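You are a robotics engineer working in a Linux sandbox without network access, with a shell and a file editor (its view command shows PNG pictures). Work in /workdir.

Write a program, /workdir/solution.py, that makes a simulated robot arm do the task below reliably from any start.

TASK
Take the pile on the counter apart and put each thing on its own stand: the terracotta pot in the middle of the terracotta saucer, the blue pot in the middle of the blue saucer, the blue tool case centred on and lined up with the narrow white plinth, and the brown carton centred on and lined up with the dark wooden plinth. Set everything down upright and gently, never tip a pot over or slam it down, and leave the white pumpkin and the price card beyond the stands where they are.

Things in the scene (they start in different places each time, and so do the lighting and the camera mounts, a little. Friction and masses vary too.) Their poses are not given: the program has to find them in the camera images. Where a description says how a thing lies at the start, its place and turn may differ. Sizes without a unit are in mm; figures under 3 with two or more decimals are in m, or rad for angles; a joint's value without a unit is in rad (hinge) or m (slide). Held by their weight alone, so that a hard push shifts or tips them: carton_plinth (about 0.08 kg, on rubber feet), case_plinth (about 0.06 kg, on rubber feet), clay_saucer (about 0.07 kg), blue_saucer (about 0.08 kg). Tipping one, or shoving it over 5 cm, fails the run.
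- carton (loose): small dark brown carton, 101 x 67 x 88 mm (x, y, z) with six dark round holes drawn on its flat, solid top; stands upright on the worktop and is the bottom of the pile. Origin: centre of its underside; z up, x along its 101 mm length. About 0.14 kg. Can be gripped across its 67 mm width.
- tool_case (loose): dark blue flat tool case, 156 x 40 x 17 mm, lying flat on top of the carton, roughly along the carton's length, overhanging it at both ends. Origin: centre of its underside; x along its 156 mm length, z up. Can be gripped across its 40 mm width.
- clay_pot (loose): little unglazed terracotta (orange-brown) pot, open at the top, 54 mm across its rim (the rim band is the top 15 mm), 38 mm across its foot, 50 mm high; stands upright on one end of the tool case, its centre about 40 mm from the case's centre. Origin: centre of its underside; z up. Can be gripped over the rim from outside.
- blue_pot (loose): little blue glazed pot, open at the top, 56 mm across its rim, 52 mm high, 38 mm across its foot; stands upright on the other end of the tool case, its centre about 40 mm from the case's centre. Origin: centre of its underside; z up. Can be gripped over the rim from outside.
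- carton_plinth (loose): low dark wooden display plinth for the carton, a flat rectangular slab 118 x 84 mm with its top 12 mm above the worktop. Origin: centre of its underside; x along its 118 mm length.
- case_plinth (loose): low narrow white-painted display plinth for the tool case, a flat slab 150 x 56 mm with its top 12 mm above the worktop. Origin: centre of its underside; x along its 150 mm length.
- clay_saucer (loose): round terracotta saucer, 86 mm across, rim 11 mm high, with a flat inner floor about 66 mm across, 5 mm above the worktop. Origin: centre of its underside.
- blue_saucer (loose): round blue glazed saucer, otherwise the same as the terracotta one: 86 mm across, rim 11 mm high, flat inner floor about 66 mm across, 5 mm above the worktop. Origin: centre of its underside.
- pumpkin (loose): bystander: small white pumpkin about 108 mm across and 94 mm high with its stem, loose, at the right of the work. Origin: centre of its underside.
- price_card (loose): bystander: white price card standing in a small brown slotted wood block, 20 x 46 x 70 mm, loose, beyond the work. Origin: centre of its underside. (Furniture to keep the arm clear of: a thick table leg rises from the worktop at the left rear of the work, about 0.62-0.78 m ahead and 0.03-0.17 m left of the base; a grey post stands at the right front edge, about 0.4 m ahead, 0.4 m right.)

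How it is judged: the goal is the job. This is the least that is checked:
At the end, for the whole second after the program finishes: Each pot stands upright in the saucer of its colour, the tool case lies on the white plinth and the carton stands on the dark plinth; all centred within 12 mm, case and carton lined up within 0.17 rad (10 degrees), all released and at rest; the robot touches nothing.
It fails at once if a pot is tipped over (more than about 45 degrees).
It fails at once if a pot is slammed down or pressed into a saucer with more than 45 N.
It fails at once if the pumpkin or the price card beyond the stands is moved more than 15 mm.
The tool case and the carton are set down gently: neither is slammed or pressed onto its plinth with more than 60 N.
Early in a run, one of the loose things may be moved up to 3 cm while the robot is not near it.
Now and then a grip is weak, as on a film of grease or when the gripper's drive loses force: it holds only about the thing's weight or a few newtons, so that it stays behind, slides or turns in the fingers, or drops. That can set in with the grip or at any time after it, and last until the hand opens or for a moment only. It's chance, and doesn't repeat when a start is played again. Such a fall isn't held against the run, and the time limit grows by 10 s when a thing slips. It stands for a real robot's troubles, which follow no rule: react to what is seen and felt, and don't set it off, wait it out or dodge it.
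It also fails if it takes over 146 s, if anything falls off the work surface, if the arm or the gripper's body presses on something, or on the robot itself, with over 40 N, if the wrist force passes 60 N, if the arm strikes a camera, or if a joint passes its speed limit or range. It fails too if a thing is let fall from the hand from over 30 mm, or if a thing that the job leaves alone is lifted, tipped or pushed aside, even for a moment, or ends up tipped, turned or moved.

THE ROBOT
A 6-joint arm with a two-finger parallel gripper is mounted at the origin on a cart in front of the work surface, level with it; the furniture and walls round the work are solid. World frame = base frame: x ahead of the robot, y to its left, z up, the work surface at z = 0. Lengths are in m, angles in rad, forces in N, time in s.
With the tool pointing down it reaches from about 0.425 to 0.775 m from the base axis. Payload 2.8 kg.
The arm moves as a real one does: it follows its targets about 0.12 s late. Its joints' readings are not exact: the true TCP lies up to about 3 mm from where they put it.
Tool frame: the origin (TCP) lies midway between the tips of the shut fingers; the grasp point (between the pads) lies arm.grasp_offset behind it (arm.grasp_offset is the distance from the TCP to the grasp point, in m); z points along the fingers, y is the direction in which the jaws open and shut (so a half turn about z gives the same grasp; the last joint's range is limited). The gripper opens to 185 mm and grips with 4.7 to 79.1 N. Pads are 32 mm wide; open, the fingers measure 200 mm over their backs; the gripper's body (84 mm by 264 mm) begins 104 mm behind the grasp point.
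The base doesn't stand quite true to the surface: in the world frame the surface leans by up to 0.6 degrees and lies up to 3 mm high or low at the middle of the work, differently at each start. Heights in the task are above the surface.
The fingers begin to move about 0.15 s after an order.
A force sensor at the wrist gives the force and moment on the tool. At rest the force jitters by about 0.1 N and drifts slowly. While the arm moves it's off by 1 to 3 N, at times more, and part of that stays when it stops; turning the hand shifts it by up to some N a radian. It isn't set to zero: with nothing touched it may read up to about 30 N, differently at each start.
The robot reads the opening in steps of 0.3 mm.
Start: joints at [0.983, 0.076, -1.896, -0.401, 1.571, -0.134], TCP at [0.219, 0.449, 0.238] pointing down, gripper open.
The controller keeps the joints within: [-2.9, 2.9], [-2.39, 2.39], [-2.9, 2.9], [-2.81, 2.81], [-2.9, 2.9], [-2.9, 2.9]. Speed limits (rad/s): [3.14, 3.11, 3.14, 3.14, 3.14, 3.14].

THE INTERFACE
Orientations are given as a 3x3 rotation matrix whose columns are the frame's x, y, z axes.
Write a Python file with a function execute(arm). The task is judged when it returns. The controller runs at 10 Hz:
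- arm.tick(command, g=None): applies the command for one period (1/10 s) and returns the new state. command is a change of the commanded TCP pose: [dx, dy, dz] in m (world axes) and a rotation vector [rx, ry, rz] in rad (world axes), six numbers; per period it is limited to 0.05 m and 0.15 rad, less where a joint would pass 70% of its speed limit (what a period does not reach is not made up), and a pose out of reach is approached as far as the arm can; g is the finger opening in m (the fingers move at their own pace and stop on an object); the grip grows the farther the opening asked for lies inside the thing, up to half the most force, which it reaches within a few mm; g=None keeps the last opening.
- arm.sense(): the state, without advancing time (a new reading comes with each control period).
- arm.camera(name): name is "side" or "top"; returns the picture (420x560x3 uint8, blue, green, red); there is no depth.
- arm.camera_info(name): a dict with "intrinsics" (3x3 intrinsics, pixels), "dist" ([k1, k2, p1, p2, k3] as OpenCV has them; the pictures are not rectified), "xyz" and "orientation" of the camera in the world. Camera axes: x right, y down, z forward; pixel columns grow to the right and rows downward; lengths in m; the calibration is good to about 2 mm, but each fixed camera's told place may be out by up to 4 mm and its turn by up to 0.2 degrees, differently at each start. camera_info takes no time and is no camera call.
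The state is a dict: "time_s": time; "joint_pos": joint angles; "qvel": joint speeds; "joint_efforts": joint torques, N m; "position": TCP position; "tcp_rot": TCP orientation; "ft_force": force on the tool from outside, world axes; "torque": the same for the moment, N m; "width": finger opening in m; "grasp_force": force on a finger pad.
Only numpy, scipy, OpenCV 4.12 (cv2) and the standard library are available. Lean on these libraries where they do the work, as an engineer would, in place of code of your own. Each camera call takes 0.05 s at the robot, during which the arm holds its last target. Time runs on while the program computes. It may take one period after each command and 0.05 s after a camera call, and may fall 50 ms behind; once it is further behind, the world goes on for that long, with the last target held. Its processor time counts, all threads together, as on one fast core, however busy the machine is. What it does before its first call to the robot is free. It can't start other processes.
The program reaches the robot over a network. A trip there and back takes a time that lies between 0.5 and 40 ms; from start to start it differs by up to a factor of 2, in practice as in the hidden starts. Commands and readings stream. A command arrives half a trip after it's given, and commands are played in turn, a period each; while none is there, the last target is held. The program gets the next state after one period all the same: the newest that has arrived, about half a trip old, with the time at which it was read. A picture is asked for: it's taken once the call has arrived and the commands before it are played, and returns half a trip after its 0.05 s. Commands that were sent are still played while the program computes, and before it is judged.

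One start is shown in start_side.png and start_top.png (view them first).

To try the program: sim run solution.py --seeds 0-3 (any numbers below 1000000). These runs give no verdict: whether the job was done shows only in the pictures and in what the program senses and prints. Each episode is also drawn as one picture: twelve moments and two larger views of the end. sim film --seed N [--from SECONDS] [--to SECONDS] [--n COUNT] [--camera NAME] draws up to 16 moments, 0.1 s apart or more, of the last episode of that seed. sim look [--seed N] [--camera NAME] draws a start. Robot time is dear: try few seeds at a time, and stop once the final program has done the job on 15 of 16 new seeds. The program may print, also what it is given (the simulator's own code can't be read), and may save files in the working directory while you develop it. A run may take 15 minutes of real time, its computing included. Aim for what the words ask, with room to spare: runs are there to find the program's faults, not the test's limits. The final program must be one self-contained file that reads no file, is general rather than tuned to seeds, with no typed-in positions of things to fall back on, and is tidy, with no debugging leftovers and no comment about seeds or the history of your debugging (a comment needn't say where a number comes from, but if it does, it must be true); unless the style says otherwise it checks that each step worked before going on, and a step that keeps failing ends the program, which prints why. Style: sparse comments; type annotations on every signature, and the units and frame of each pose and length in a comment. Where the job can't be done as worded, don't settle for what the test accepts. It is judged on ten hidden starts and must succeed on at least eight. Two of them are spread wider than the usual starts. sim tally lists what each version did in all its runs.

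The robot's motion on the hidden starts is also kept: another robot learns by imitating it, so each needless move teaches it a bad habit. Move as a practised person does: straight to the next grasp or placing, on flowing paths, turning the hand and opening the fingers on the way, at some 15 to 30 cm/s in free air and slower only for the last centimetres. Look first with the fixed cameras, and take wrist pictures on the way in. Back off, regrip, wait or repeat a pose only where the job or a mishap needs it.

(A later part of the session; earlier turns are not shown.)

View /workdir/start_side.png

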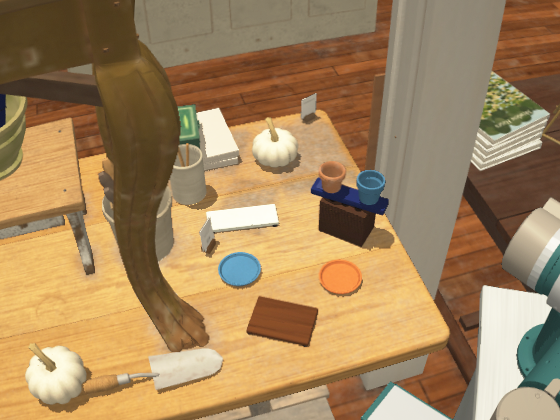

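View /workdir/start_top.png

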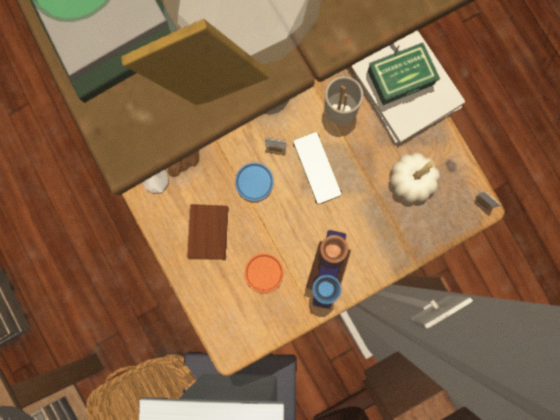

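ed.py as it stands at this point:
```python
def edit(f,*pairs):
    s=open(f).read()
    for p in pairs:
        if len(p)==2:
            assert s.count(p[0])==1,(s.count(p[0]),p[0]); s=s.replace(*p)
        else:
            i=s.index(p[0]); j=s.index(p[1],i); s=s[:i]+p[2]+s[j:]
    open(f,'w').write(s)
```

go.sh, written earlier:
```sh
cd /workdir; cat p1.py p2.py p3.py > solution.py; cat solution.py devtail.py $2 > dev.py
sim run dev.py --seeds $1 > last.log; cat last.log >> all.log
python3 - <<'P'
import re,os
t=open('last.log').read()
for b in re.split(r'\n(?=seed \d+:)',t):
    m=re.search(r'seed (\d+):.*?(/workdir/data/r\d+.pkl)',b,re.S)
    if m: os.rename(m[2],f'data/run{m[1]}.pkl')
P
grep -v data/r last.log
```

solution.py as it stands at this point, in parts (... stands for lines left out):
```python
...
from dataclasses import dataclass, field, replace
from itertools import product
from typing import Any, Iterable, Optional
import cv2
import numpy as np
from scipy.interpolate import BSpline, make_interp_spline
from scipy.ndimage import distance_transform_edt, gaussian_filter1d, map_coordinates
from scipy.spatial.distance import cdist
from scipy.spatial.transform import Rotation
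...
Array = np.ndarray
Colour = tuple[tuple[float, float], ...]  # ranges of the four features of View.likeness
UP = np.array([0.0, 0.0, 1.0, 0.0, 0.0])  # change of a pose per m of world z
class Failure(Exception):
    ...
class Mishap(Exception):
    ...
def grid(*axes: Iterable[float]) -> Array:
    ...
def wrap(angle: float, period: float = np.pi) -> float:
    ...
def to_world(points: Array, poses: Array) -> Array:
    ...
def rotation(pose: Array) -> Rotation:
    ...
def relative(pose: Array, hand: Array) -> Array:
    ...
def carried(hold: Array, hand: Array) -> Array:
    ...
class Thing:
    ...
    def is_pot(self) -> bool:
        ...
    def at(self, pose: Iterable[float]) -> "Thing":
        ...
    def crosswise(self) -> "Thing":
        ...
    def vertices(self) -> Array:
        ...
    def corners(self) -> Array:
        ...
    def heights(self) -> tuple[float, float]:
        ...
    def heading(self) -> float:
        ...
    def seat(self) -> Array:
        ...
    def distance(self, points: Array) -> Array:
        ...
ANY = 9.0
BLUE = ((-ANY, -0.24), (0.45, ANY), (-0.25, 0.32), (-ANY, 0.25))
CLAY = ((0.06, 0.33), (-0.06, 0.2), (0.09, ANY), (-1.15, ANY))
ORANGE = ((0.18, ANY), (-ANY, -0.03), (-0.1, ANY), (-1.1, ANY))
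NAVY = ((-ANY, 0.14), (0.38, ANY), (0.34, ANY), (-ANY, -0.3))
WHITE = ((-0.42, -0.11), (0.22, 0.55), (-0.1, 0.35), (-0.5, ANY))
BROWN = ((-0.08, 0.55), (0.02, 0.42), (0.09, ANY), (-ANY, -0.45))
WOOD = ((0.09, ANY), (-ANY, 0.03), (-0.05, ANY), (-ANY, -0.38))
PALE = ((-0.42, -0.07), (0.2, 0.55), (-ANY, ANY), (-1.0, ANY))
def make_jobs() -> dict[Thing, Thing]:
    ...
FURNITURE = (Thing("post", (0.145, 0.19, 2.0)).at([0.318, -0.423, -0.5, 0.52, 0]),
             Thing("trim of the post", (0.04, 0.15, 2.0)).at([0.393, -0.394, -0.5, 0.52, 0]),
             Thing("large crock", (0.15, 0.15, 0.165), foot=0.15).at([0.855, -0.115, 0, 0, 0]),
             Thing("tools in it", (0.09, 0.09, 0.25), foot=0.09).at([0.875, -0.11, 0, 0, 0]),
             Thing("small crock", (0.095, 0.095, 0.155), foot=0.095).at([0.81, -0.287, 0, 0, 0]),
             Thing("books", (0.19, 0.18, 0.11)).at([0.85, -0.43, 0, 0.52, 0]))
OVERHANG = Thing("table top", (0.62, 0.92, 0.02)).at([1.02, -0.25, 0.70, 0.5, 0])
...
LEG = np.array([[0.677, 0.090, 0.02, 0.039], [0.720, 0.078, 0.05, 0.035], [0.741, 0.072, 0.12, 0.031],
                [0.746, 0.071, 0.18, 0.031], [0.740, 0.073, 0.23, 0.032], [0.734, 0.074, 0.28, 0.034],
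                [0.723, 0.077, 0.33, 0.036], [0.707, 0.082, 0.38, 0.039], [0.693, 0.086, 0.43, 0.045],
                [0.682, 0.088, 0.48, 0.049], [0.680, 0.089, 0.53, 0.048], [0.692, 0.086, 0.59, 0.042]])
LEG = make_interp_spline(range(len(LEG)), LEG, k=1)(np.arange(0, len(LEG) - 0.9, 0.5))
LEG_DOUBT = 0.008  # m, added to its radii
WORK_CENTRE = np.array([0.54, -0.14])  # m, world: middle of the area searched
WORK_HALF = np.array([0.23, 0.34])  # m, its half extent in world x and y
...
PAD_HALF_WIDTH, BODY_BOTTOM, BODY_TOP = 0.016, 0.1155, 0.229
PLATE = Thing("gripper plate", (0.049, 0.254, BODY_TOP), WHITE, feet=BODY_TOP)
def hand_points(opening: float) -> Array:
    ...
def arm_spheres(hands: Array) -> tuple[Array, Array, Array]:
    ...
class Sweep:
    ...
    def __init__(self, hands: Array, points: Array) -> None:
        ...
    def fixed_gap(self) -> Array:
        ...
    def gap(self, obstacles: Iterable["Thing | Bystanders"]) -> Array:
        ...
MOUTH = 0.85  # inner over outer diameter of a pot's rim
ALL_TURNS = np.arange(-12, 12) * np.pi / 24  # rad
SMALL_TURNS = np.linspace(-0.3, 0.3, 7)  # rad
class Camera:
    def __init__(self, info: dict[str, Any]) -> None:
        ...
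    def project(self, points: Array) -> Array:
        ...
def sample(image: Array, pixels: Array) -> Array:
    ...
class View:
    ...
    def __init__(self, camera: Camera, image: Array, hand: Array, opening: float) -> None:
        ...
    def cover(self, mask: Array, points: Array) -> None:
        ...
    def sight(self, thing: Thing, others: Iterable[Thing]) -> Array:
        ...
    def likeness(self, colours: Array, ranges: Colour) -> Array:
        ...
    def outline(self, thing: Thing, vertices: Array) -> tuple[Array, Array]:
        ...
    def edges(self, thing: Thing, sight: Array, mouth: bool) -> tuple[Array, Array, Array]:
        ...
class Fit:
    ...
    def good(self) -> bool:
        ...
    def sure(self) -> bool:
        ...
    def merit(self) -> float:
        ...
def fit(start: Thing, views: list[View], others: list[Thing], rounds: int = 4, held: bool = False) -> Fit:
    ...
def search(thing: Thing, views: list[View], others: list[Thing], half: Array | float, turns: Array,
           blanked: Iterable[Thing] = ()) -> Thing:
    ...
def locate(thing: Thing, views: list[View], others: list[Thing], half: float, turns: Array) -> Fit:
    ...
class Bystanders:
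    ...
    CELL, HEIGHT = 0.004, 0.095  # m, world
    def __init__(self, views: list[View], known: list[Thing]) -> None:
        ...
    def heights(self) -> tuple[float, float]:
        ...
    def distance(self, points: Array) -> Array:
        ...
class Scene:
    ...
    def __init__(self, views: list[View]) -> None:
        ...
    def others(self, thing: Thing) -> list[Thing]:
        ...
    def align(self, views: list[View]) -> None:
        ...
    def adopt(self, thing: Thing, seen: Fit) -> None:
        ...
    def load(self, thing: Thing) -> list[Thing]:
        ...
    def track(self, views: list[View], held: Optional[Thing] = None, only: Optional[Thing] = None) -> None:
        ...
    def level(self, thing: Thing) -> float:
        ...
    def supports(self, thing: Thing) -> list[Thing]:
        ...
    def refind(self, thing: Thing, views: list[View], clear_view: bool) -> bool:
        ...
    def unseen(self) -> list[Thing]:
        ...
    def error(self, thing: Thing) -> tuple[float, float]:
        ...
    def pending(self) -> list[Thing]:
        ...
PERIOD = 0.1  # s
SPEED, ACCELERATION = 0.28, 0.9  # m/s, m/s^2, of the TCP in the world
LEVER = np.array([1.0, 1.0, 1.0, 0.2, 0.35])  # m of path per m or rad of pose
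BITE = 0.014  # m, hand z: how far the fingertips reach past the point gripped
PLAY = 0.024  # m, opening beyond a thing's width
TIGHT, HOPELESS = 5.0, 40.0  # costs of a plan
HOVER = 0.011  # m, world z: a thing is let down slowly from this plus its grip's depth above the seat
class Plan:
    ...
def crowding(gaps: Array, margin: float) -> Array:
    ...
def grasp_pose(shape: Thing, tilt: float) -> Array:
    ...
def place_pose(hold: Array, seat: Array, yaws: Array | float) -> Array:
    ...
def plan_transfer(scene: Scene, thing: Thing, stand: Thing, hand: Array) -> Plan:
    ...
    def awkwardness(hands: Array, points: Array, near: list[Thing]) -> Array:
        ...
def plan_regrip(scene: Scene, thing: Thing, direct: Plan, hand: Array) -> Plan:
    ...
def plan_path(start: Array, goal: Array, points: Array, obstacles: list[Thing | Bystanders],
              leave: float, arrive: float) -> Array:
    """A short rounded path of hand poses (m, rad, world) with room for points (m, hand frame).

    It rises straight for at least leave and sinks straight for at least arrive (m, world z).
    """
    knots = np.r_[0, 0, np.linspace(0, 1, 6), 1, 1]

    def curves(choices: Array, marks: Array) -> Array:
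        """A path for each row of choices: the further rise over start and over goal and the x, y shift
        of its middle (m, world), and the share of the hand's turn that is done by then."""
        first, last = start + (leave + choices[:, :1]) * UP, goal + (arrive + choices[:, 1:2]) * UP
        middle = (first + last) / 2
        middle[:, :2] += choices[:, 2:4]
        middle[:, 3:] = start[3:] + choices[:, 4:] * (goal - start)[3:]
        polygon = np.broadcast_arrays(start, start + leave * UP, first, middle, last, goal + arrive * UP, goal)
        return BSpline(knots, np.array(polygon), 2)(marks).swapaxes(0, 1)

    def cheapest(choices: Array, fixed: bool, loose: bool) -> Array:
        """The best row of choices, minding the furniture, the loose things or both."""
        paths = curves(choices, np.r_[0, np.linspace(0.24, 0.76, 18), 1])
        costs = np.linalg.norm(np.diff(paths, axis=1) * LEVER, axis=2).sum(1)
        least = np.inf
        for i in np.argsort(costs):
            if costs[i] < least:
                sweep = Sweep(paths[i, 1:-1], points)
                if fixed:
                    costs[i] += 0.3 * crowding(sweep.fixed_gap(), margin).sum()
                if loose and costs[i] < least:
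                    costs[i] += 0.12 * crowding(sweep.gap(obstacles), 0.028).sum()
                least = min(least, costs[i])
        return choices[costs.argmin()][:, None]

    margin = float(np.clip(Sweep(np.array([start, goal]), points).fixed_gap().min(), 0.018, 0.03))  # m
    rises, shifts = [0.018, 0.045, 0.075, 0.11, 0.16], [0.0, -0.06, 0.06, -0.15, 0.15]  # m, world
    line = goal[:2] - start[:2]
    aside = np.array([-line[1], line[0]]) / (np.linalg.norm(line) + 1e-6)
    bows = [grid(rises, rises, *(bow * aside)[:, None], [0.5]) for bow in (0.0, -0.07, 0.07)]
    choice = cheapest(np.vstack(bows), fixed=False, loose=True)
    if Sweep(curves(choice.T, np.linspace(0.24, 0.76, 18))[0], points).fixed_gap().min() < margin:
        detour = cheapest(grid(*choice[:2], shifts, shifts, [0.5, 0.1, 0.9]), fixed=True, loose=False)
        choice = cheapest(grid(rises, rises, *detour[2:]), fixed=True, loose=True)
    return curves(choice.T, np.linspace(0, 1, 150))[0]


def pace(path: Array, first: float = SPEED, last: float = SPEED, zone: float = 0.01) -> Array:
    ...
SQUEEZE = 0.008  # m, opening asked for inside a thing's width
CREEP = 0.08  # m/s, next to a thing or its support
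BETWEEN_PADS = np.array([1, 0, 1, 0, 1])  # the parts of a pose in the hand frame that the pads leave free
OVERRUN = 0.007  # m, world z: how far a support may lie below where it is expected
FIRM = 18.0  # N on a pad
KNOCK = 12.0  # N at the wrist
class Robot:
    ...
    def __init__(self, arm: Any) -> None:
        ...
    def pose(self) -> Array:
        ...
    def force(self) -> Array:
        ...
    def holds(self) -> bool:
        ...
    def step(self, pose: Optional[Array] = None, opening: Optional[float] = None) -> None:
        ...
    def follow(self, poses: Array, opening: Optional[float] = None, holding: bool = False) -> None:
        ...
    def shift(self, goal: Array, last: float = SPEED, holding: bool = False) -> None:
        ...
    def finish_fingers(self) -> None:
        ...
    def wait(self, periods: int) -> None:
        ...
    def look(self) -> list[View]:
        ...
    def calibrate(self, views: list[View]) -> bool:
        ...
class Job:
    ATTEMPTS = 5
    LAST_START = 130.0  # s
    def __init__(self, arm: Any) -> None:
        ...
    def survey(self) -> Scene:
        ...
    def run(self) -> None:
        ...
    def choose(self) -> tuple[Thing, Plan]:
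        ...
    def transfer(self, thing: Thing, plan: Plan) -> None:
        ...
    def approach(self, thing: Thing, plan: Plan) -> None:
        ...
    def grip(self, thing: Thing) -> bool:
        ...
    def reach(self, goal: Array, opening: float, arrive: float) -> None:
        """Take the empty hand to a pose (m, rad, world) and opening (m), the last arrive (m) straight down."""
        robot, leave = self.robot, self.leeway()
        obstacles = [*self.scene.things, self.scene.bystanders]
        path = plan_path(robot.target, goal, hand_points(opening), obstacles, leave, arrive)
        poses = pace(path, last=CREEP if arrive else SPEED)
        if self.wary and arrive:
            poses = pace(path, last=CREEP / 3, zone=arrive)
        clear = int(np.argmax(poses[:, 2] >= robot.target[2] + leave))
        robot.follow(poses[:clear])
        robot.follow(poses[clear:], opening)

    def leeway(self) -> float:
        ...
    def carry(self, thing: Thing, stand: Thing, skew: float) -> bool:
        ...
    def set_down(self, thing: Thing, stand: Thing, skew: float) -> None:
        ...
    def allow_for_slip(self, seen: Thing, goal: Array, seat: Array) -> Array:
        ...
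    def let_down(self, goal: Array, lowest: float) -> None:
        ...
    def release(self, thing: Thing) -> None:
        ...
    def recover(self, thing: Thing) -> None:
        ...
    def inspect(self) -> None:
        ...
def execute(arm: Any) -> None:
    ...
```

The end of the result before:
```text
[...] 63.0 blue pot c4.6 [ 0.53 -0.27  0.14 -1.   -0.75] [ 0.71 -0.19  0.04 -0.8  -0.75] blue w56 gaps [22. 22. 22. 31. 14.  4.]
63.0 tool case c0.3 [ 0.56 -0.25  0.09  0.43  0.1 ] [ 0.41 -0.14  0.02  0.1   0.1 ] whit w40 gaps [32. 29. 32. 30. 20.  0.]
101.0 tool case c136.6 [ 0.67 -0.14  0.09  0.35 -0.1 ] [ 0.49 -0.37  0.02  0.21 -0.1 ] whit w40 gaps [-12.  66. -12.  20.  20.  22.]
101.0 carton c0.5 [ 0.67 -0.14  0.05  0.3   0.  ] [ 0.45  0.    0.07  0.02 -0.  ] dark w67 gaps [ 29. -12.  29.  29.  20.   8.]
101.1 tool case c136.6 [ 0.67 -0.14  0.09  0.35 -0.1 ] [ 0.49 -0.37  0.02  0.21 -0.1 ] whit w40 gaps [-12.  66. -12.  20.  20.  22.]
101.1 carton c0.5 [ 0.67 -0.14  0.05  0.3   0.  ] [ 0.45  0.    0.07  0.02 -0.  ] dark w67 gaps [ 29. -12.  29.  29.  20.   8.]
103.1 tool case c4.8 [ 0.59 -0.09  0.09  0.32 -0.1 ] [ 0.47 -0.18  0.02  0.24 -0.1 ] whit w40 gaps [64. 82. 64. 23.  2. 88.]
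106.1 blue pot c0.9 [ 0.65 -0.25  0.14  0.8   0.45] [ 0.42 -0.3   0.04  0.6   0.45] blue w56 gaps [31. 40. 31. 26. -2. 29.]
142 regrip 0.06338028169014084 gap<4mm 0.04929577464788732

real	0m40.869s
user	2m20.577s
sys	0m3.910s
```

```bash
cd /workdir; python3 - <<'E'
from ed import edit
edit('p3.py',("    def cheapest(","    return curves(choice.T",'''    def cheapest(choices: Array, mind_furniture: bool) -> Array:
        """The best row of choices, as a column."""
        paths = curves(choices, np.r_[0, marks, 1])
        costs = np.linalg.norm(np.diff(paths, axis=1) * LEVER, axis=2).sum(1)
        least = np.inf
        for i in np.argsort(costs):
            if costs[i] < least:
                sweep = Sweep(paths[i, 1:-1], points)
                if mind_furniture:
                    costs[i] += 0.6 * crowding(sweep.fixed_gap(), margin).sum()
                if costs[i] < least:
                    costs[i] += 0.12 * crowding(sweep.gap(obstacles)[2:-2], 0.028).sum()
                least = min(least, costs[i])
        return choices[costs.argmin()][:, None]

    marks = np.r_[0.12, 0.19, np.linspace(0.24, 0.76, 18), 0.81, 0.88]
    margin = float(np.clip(Sweep(np.array([start, goal]), points).fixed_gap().min(), 0.02, 0.03))  # m
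    rises, shifts = [0.018, 0.045, 0.075, 0.11, 0.16], [0.0, -0.06, 0.06, -0.15, 0.15]  # m, world
    line = goal[:2] - start[:2]
    aside = np.array([-line[1], line[0]]) / (np.linalg.norm(line) + 1e-6)
    bows = [grid(rises, rises, *(bow * aside)[:, None], [0.5]) for bow in (0.0, -0.07, 0.07)]
    choice = cheapest(np.vstack(bows), mind_furniture=False)
    trial = Sweep(curves(choice.T, marks)[0], points)
    if trial.fixed_gap().min() < 0.8 * margin or trial.gap(obstacles)[2:-2].min() < 0.008:
        detour = cheapest(grid(*choice[:2], shifts, shifts, [0.5, 0.1, 0.9]), mind_furniture=True)
        choice = cheapest(grid(rises, rises, *detour[2:]), mind_furniture=True)
'''),
("        path = plan_path(robot.target, goal, hand_points(opening)","        robot.follow(poses[:clear])",'''        points = hand_points(max(opening, robot.opening))
        path = plan_path(robot.target, goal, points, obstacles, leave, arrive)
        if not arrive:
            poses = pace(path)
        else:
            poses = pace(path, last=CREEP / 3, zone=arrive) if self.wary else pace(path, last=CREEP)
        # The fingers move once they have left the last thing and its neighbours.
        early = poses[:max(len(poses) - 10, 1)]
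        hemmed = (early[:, 2] < robot.target[2] + leave) | (Sweep(early, points).gap(obstacles) < 0.012)
        clear = int(np.argmin(np.r_[hemmed, False])) if leave else 0
'''))
E
cat p1.py p2.py p3.py > solution.py; OMP_NUM_THREADS=1 python3 fz.py | awk -F'gaps' '{split($2,a,/[][ .]+/); if(NF<2||a[2]<7||a[3]<7||a[4]<7||a[5]<7||a[6]<7)print}'; python3 - <<'E'
from solution import *
np.set_printoptions(precision=0,suppress=True,linewidth=200)
c=list(make_jobs())[2]
for p in([.49,-.37,.012,.21,0],[.48,-.35,.012,-.2,0],[.69,-.05,.012,-.18,0]):
  for k in range(-2,3):
    sh=c.at(p); sh=sh.crosswise() if k%2 else sh; sh.pose[3]=p[3]+k*np.pi/2
    print(p[:2],round(sh.pose[3],2),1000*Sweep(np.array([grasp_pose(sh,t) for t in np.arange(-7,8)*.15]),hand_points(sh.size[1]+PLAY)).fixed_gap())
E
```

```text
6.0 carton c0.3 [ 0.61 -0.23  0.05  0.26 -0.1 ] [ 0.47 -0.13  0.07  0.   -0.1 ] dark w67 gaps [33.  3. 33. 31. 20.  0.]
26.0 blue pot c0.1 [ 0.55 -0.22  0.13  0.4   0.  ] [ 0.61 -0.18  0.03  0.4  -0.  ] blue w56 gaps [38. 38. 38. 24. -1. 93.]
51.0 tool case c2.5 [ 0.51 -0.25  0.09  1.39  0.  ] [ 0.49 -0.05  0.02  1.85 -0.  ] whit w156 gaps [42.  4. 42. 27. 19.  8.]
57.1 carton c0.1 [ 0.5  -0.13  0.05 -0.08  0.  ] [ 0.5  -0.23  0.07  0.23 -0.  ] dark w67 gaps [59. -3. 59. 31. 20.  0.]
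62.1 tool case c18.4 [ 0.55 -0.25  0.1   0.05 -0.45] [ 0.69 -0.05  0.02 -0.18 -0.45] whit w40 gaps [ 4.  4.  4. 23. 20. 16.]
101.0 tool case c136.6 [ 0.67 -0.14  0.09  0.35 -0.1 ] [ 0.49 -0.37  0.02  0.21 -0.1 ] whit w40 gaps [-12.  66. -12.  20.  20.  22.]
101.0 carton c0.5 [ 0.67 -0.14  0.05  0.3   0.  ] [ 0.45  0.    0.07  0.02 -0.  ] dark w67 gaps [ 29. -12.  29.  29.  20.   8.]
101.1 tool case c136.6 [ 0.67 -0.14  0.09  0.35 -0.1 ] [ 0.49 -0.37  0.02  0.21 -0.1 ] whit w40 gaps [-12.  66. -12.  20.  20.  22.]
101.1 carton c0.5 [ 0.67 -0.14  0.05  0.3   0.  ] [ 0.45  0.    0.07  0.02 -0.  ] dark w67 gaps [ 29. -12.  29.  29.  20.   8.]
103.1 tool case c4.8 [ 0.59 -0.09  0.09  0.32 -0.1 ] [ 0.47 -0.18  0.02  0.24 -0.1 ] whit w40 gaps [64. 82. 64. 23.  2. 88.]
142 regrip 0.06338028169014084 gap<4mm 0.04225352112676056
[0.49, -0.37] -2.93 [ -33.   15.   22.  -13.  -36.  -42.  -42.  -20.  -20.  -47.  -62. -102. -108. -108.  -84.]
[0.49, -0.37] -1.36 [ -35.  -19.  -18.  -18.  -19.  -24.  -29.  -34.  -53.  -87. -116. -121.  -93. -104. -102.]
[0.49, -0.37] 0.21 [ -84. -108. -108. -102.  -62.  -47.  -20.  -20.  -42.  -42.  -36.  -13.   22.   15.  -33.]
[0.49, -0.37] 1.78 [-102. -104.  -93. -121. -116.  -87.  -53.  -34.  -29.  -24.  -19.  -18.  -18.  -19.  -35.]
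[0.49, -0.37] 3.35 [ -33.   15.   22.  -13.  -36.  -42.  -42.  -20.  -20.  -47.  -62. -102. -108. -108.  -84.]
[0.48, -0.35] -3.34 [-77. -25.   1. -29. -50. -51. -33. -16. -23. -43. -62. -68. -60. -68. -64.]
[0.48, -0.35] -1.77 [  -1.   -5.   -8.   -9.  -10.  -10.  -12.  -19.  -40.  -60.  -66.  -91. -107. -112.  -74.]
[0.48, -0.35] -0.2 [-64. -68. -60. -68. -62. -43. -23. -16. -33. -51. -50. -29.   1. -25. -77.]
[0.48, -0.35] 1.37 [ -74. -112. -107.  -91.  -66.  -60.  -40.  -19.  -12.  -10.  -10.   -9.   -8.   -5.   -1.]
[0.48, -0.35] 2.94 [-77. -25.   1. -29. -50. -51. -33. -16. -23. -43. -62. -68. -60. -68. -64.]
[0.69, -0.05] -3.32 [-195. -143.  -91.  -38.  -28.  -35.  -28.  -31.  -28.  -28.  -28.  -28.  -28.  -28.  -65.]
[0.69, -0.05] -1.75 [-31. -38. -34. -48. -62. -39. -27. -33. -30. -33. -32. -26. -28. -23. -18.]
[0.69, -0.05] -0.18 [ -65.  -14.   37.   21.    3.  -13.  -24.  -31.  -28.  -35.  -26.  -38.  -91. -143. -195.]
[0.69, -0.05] 1.39 [-18. -23. -28. -26. -32. -33. -30. -33. -27. -39. -62. -48. -34. -12. -29.]
[0.69, -0.05] 2.96 [-195. -143.  -91.  -38.  -28.  -35.  -28.  -31.  -28.  -28.  -28.  -28.  -28.  -28.  -65.]
```

```bash
cd /workdir && cat p1.py p2.py p3.py > solution.py && wc -l solution.py && cat p1.py
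```

```bash
cd /workdir && cat p2.py
```

```bash
cd /workdir && sed -n 1,330p p3.py
```

```bash
cd /workdir && sed -n '331,$p' p3.py; cat go.sh devtail.py inj.py
```

```text
1170 solution.py
"""Take a pile apart and set each thing on its own stand, guided by two fixed cameras.

Lengths are in m, angles in rad, forces in N and times in s. A pose is [x, y, z, yaw, tilt] in the
world frame: a turn by yaw about the vertical, then by tilt about the turned y axis. A thing's
origin is the centre of its underside. The hand frame has its origin at the TCP, y along the jaws'
travel and z toward the wrist, so the tool points straight down at tilt 0.
"""
from dataclasses import dataclass, field, replace
from itertools import product
from typing import Any, Iterable, Optional

import cv2
import numpy as np
from scipy.interpolate import BSpline, make_interp_spline
from scipy.ndimage import distance_transform_edt, gaussian_filter1d, map_coordinates
from scipy.spatial.distance import cdist
from scipy.spatial.transform import Rotation

cv2.setNumThreads(1)

Array = np.ndarray
Colour = tuple[tuple[float, float], ...]  # ranges of the four features of View.likeness
UP = np.array([0.0, 0.0, 1.0, 0.0, 0.0])  # change of a pose per m of world z


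class Failure(Exception):
    """The job cannot go on."""


class Mishap(Exception):
    """A step went wrong and may be tried again."""


# ---------------------------------------------------------------- geometry

def grid(*axes: Iterable[float]) -> Array:
    return np.stack(np.meshgrid(*axes, indexing="ij"), -1).reshape(-1, len(axes))


def wrap(angle: float, period: float = np.pi) -> float:
    return (angle + period / 2) % period - period / 2


def to_world(points: Array, poses: Array) -> Array:
    """Points (m, own frame) as they lie (m, world) at each of the poses (m, rad, world)."""
    x, y, z, yaw, tilt = np.moveaxis(poses, -1, 0)[..., None]
    ahead = np.cos(tilt) * points[..., 0] + np.sin(tilt) * points[..., 2]
    above = np.cos(tilt) * points[..., 2] - np.sin(tilt) * points[..., 0]
    c, s = np.cos(yaw), np.sin(yaw)
    return np.stack([x + c * ahead - s * points[..., 1], y + s * ahead + c * points[..., 1], z + above], -1)


def rotation(pose: Array) -> Rotation:
    """Orientation of a pose (m, rad, world)."""
    return Rotation.from_euler("ZY", pose[3:])


def relative(pose: Array, hand: Array) -> Array:
    """A pose (m, rad, world) with about the hand's yaw, in the frame of the hand (m, rad, world)."""
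    return np.r_[rotation(hand).inv().apply(pose[:3] - hand[:3]), pose[3:] - hand[3:]]


def carried(hold: Array, hand: Array) -> Array:
    """Pose (m, rad, world) of a thing at hold (m, rad, hand frame) in the hand (m, rad, world)."""
    return np.r_[rotation(hand).apply(hold[:3]), hold[3:]] + hand


@dataclass(eq=False)
class Thing:
    name: str
    size: tuple[float, float, float]  # m, along its own x, y, z
    colour: Colour = ()
    foot: float = 0.0  # m, diameter of the underside of a round thing; 0 for a box
    feet: float = 0.0  # m, own z: the gap under a slab on feet
    hollow: float = 0.0  # m, own z: how far below its top another thing rests on it
    depth: float = 0.0  # m, own z: how far below its top it is gripped
    pose: Array = field(default_factory=lambda: np.zeros(5))  # m, rad, world
    evidence: int = 0  # outline points on which the pose rests; 0 until it is seen there

    @property
    def is_pot(self) -> bool:
        return bool(self.foot and self.depth)

    def at(self, pose: Iterable[float]) -> "Thing":
        """A copy at another pose (m, rad, world)."""
        return replace(self, pose=np.array(pose, float))

    def crosswise(self) -> "Thing":
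        """The same upright box, described with its x and y swapped."""
        length, width, height = self.size
        return replace(self, size=(width, length, height), pose=self.pose + [0, 0, 0, np.pi / 2, 0])

    def vertices(self) -> Array:
        """Corners of its convex hull (m, own frame)."""
        length, width, height = self.size
        if not self.foot:
            return grid([-length / 2, length / 2], [-width / 2, width / 2], [self.feet, height])
        angle = np.linspace(0, 2 * np.pi, 24, endpoint=False)
        rings = ((self.foot, 0.0), (width, 0.75 * height), (width, height))
        return np.vstack([np.c_[d / 2 * np.cos(angle), d / 2 * np.sin(angle), np.full(24, z)]
                          for d, z in rings])

    def corners(self) -> Array:
        """Corners of its convex hull (m, world)."""
        return to_world(self.vertices(), self.pose)

    def heights(self) -> tuple[float, float]:
        """Its lowest and highest z (m, world)."""
        z = self.corners()[:, 2]
        return z.min(), z.max()

    def heading(self) -> float:
        """Direction of its long side (rad, world)."""
        return self.pose[3] + np.pi / 2 * (self.size[0] < self.size[1])

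    def seat(self) -> Array:
        """Where the origin of a thing centred on this one lies (m, world)."""
        return self.pose[:3] + (self.size[2] - self.hollow) * UP[:3]

    def distance(self, points: Array) -> Array:
        """Signed distance (m) of points (m, world) from its bounding box or cylinder."""
        x, y, z = np.moveaxis((points - self.pose[:3]) @ rotation(self.pose).as_matrix(), -1, 0)
        length, width, height = self.size
        sides = [np.sqrt(x * x + y * y) - width / 2] if self.foot else [abs(x) - length / 2, abs(y) - width / 2]
        gaps = np.array(sides + [abs(z - height / 2) - height / 2])
        return np.sqrt((np.maximum(gaps, 0) ** 2).sum(0)) + np.minimum(gaps.max(0), 0)


# ---------------------------------------------------------------- things, furniture and robot

ANY = 9.0
BLUE = ((-ANY, -0.24), (0.45, ANY), (-0.25, 0.32), (-ANY, 0.25))
CLAY = ((0.06, 0.33), (-0.06, 0.2), (0.09, ANY), (-1.15, ANY))
ORANGE = ((0.18, ANY), (-ANY, -0.03), (-0.1, ANY), (-1.1, ANY))
NAVY = ((-ANY, 0.14), (0.38, ANY), (0.34, ANY), (-ANY, -0.3))
WHITE = ((-0.42, -0.11), (0.22, 0.55), (-0.1, 0.35), (-0.5, ANY))
BROWN = ((-0.08, 0.55), (0.02, 0.42), (0.09, ANY), (-ANY, -0.45))
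WOOD = ((0.09, ANY), (-ANY, 0.03), (-0.05, ANY), (-ANY, -0.38))
PALE = ((-0.42, -0.07), (0.2, 0.55), (-ANY, ANY), (-1.0, ANY))


def make_jobs() -> dict[Thing, Thing]:
    """Each thing of the pile with its stand, the top of the pile first."""
    return {
        Thing("terracotta pot", (0.054, 0.054, 0.050), CLAY, foot=0.038, depth=0.009):
            Thing("terracotta saucer", (0.086, 0.086, 0.011), ORANGE, foot=0.074, hollow=0.006),
        Thing("blue pot", (0.056, 0.056, 0.052), BLUE, foot=0.038, depth=0.009):
            Thing("blue saucer", (0.086, 0.086, 0.011), BLUE, foot=0.074, hollow=0.006),
        Thing("tool case", (0.156, 0.040, 0.017), NAVY, depth=0.008):
            Thing("white plinth", (0.150, 0.056, 0.012), WHITE, feet=0.004),
        Thing("carton", (0.101, 0.067, 0.088), BROWN, depth=0.020):
            Thing("dark plinth", (0.118, 0.084, 0.012), WOOD, feet=0.002),
    }


# Fixed furniture: sizes in m, poses in m and rad, world.
FURNITURE = (Thing("post", (0.145, 0.19, 2.0)).at([0.318, -0.423, -0.5, 0.52, 0]),
             Thing("trim of the post", (0.04, 0.15, 2.0)).at([0.393, -0.394, -0.5, 0.52, 0]),
             Thing("large crock", (0.15, 0.15, 0.165), foot=0.15).at([0.855, -0.115, 0, 0, 0]),
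             Thing("tools in it", (0.09, 0.09, 0.25), foot=0.09).at([0.875, -0.11, 0, 0, 0]),
             Thing("small crock", (0.095, 0.095, 0.155), foot=0.095).at([0.81, -0.287, 0, 0, 0]),
             Thing("books", (0.19, 0.18, 0.11)).at([0.85, -0.43, 0, 0.52, 0]))
OVERHANG = Thing("table top", (0.62, 0.92, 0.02)).at([1.02, -0.25, 0.70, 0.5, 0])
# The table leg as spheres [x, y, z, radius], m, world.
LEG = np.array([[0.677, 0.090, 0.02, 0.039], [0.720, 0.078, 0.05, 0.035], [0.741, 0.072, 0.12, 0.031],
                [0.746, 0.071, 0.18, 0.031], [0.740, 0.073, 0.23, 0.032], [0.734, 0.074, 0.28, 0.034],
                [0.723, 0.077, 0.33, 0.036], [0.707, 0.082, 0.38, 0.039], [0.693, 0.086, 0.43, 0.045],
                [0.682, 0.088, 0.48, 0.049], [0.680, 0.089, 0.53, 0.048], [0.692, 0.086, 0.59, 0.042]])
LEG = make_interp_spline(range(len(LEG)), LEG, k=1)(np.arange(0, len(LEG) - 0.9, 0.5))
LEG_DOUBT = 0.008  # m, added to its radii
WORK_CENTRE = np.array([0.54, -0.14])  # m, world: middle of the area searched
WORK_HALF = np.array([0.23, 0.34])  # m, its half extent in world x and y

# The gripper, m, hand frame. The white plate on its body ties the cameras to the TCP.
PAD_HALF_WIDTH, BODY_BOTTOM, BODY_TOP = 0.016, 0.1155, 0.229
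PLATE = Thing("gripper plate", (0.049, 0.254, BODY_TOP), WHITE, feet=BODY_TOP)


def hand_points(opening: float) -> Array:
    """Points on the fingers, body and camera bracket (m, hand frame) at an opening (m)."""
    back = opening / 2 + 0.008
    return np.vstack([
        grid([-PAD_HALF_WIDTH, PAD_HALF_WIDTH], [-back, back], [0.0, 0.03, 0.07]),
        grid([0.0], [-back, back], [0.01]),
        grid([-0.037, 0.0, 0.037], np.linspace(-0.132, 0.132, 9), [BODY_BOTTOM]),
        grid([-0.037, 0.0, 0.037], [-0.132, 0.132], [0.17, BODY_TOP]),
        grid([-0.037, 0.037], [-0.1, -0.06, 0.06, 0.1], [BODY_TOP]),
        grid([-0.075], [-0.018, 0.018], [BODY_BOTTOM])])


def arm_spheres(hands: Array) -> tuple[Array, Array, Array]:
    """For hand poses (m, rad, world): the arm as centres (m, world) and radii (m), and its spare reach (m)."""
    shoulder, upper, fore, wrist, offset, tool = 0.2636, 0.3639, 0.2775, 0.2123, 0.0668, 0.2796  # m, links
    column = to_world(grid([0.0], [0.0], [0.24, tool, 0.325]), hands)
    centre = column[:, 1]
    radius = np.maximum(np.hypot(centre[:, 0], centre[:, 1]), offset)
    heading = np.arctan2(centre[:, 1], centre[:, 0]) - np.arcsin(offset / radius)
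    out = np.c_[np.cos(heading), np.sin(heading), np.zeros(len(hands))]
    left = np.cross(UP[:3], out)
    link = np.cross(left, centre - hands[:, :3])
    link /= np.linalg.norm(link, axis=1, keepdims=True)
    joint = centre - wrist * link - offset * left
    span = (joint * out).sum(1) + 1j * (joint[:, 2] - shoulder)
    bend = np.arccos(np.clip((upper ** 2 + abs(span) ** 2 - fore ** 2) / (2 * upper * abs(span)), -1, 1))
    rise = (np.angle(span) + bend)[:, None]
    elbow = upper * np.cos(rise) * out + (shoulder + upper * np.sin(rise)) * UP[:3]
    spheres = ([(column[:, i], 0.036) for i in range(3)]
               + [(centre - d * link, 0.038) for d in (0.05, 0.09, 0.13, 0.17)]
               + [(joint + d * left, 0.05) for d in (0.05, 0.01, -0.03)]
               + [(joint - 0.055 * left + d * out, 0.02) for d in (-0.04, 0.035)]
               + [(joint + f * (elbow - joint), 0.04) for f in (0.2, 0.4, 0.6, 0.8)]
               + [(elbow + d * left, 0.07) for d in (0.0, 0.06, 0.12)])
    centres, radii = zip(*spheres)
    ahead = to_world(np.eye(1, 3), hands)[:, 0] - hands[:, :3]
    last_joint = np.arccos(np.clip((link * ahead).sum(1), -1, 1))
    spare = np.min([abs(span) - 0.19, upper + fore - 0.005 - abs(span), 0.1 * (2.85 - last_joint)], 0)
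    return np.stack(centres, 1), np.array(radii), spare


class Sweep:
    """The robot at a number of hand poses, as spheres."""

    def __init__(self, hands: Array, points: Array) -> None:
        """hands: poses (m, rad, world); points: on the hand and what it holds (m, hand frame)."""
        arm, radii, spare = arm_spheres(hands)
        self.centres = np.concatenate([arm, to_world(points, hands)], 1)  # m, world
        self.radii = np.r_[radii, np.zeros(len(points))]  # m
        bulk = np.r_[radii > 0, points[:, 2] >= BODY_BOTTOM]
        self.spare = np.minimum(spare, (self.centres[..., 2] - self.radii)[:, bulk].min(1))  # m

    def fixed_gap(self) -> Array:
        """At each pose, the least room (m) to the furniture, the worktop and the ends of the arm's reach."""
        leg = (cdist(self.centres.reshape(-1, 3), LEG[:, :3]) - LEG[:, 3]).min(1) - LEG_DOUBT
        gaps = [leg.reshape(self.centres.shape[:2])] + [piece.distance(self.centres) for piece in FURNITURE]
        return np.minimum((np.min(gaps, 0) - self.radii).min(1), self.spare)

    def gap(self, obstacles: Iterable["Thing | Bystanders"]) -> Array:
        """At each pose, the least room (m) to the obstacles; gaps over 3 cm may be overstated."""
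        gaps = np.ones(self.centres.shape[:2])
        radii = np.broadcast_to(self.radii, gaps.shape)
        for obstacle in obstacles:
            low = self.centres[..., 2] - radii < obstacle.heights()[1] + 0.03
            if low.any():
                gaps[low] = np.minimum(gaps[low], obstacle.distance(self.centres[low]) - radii[low])
        return gaps.min(1)
```

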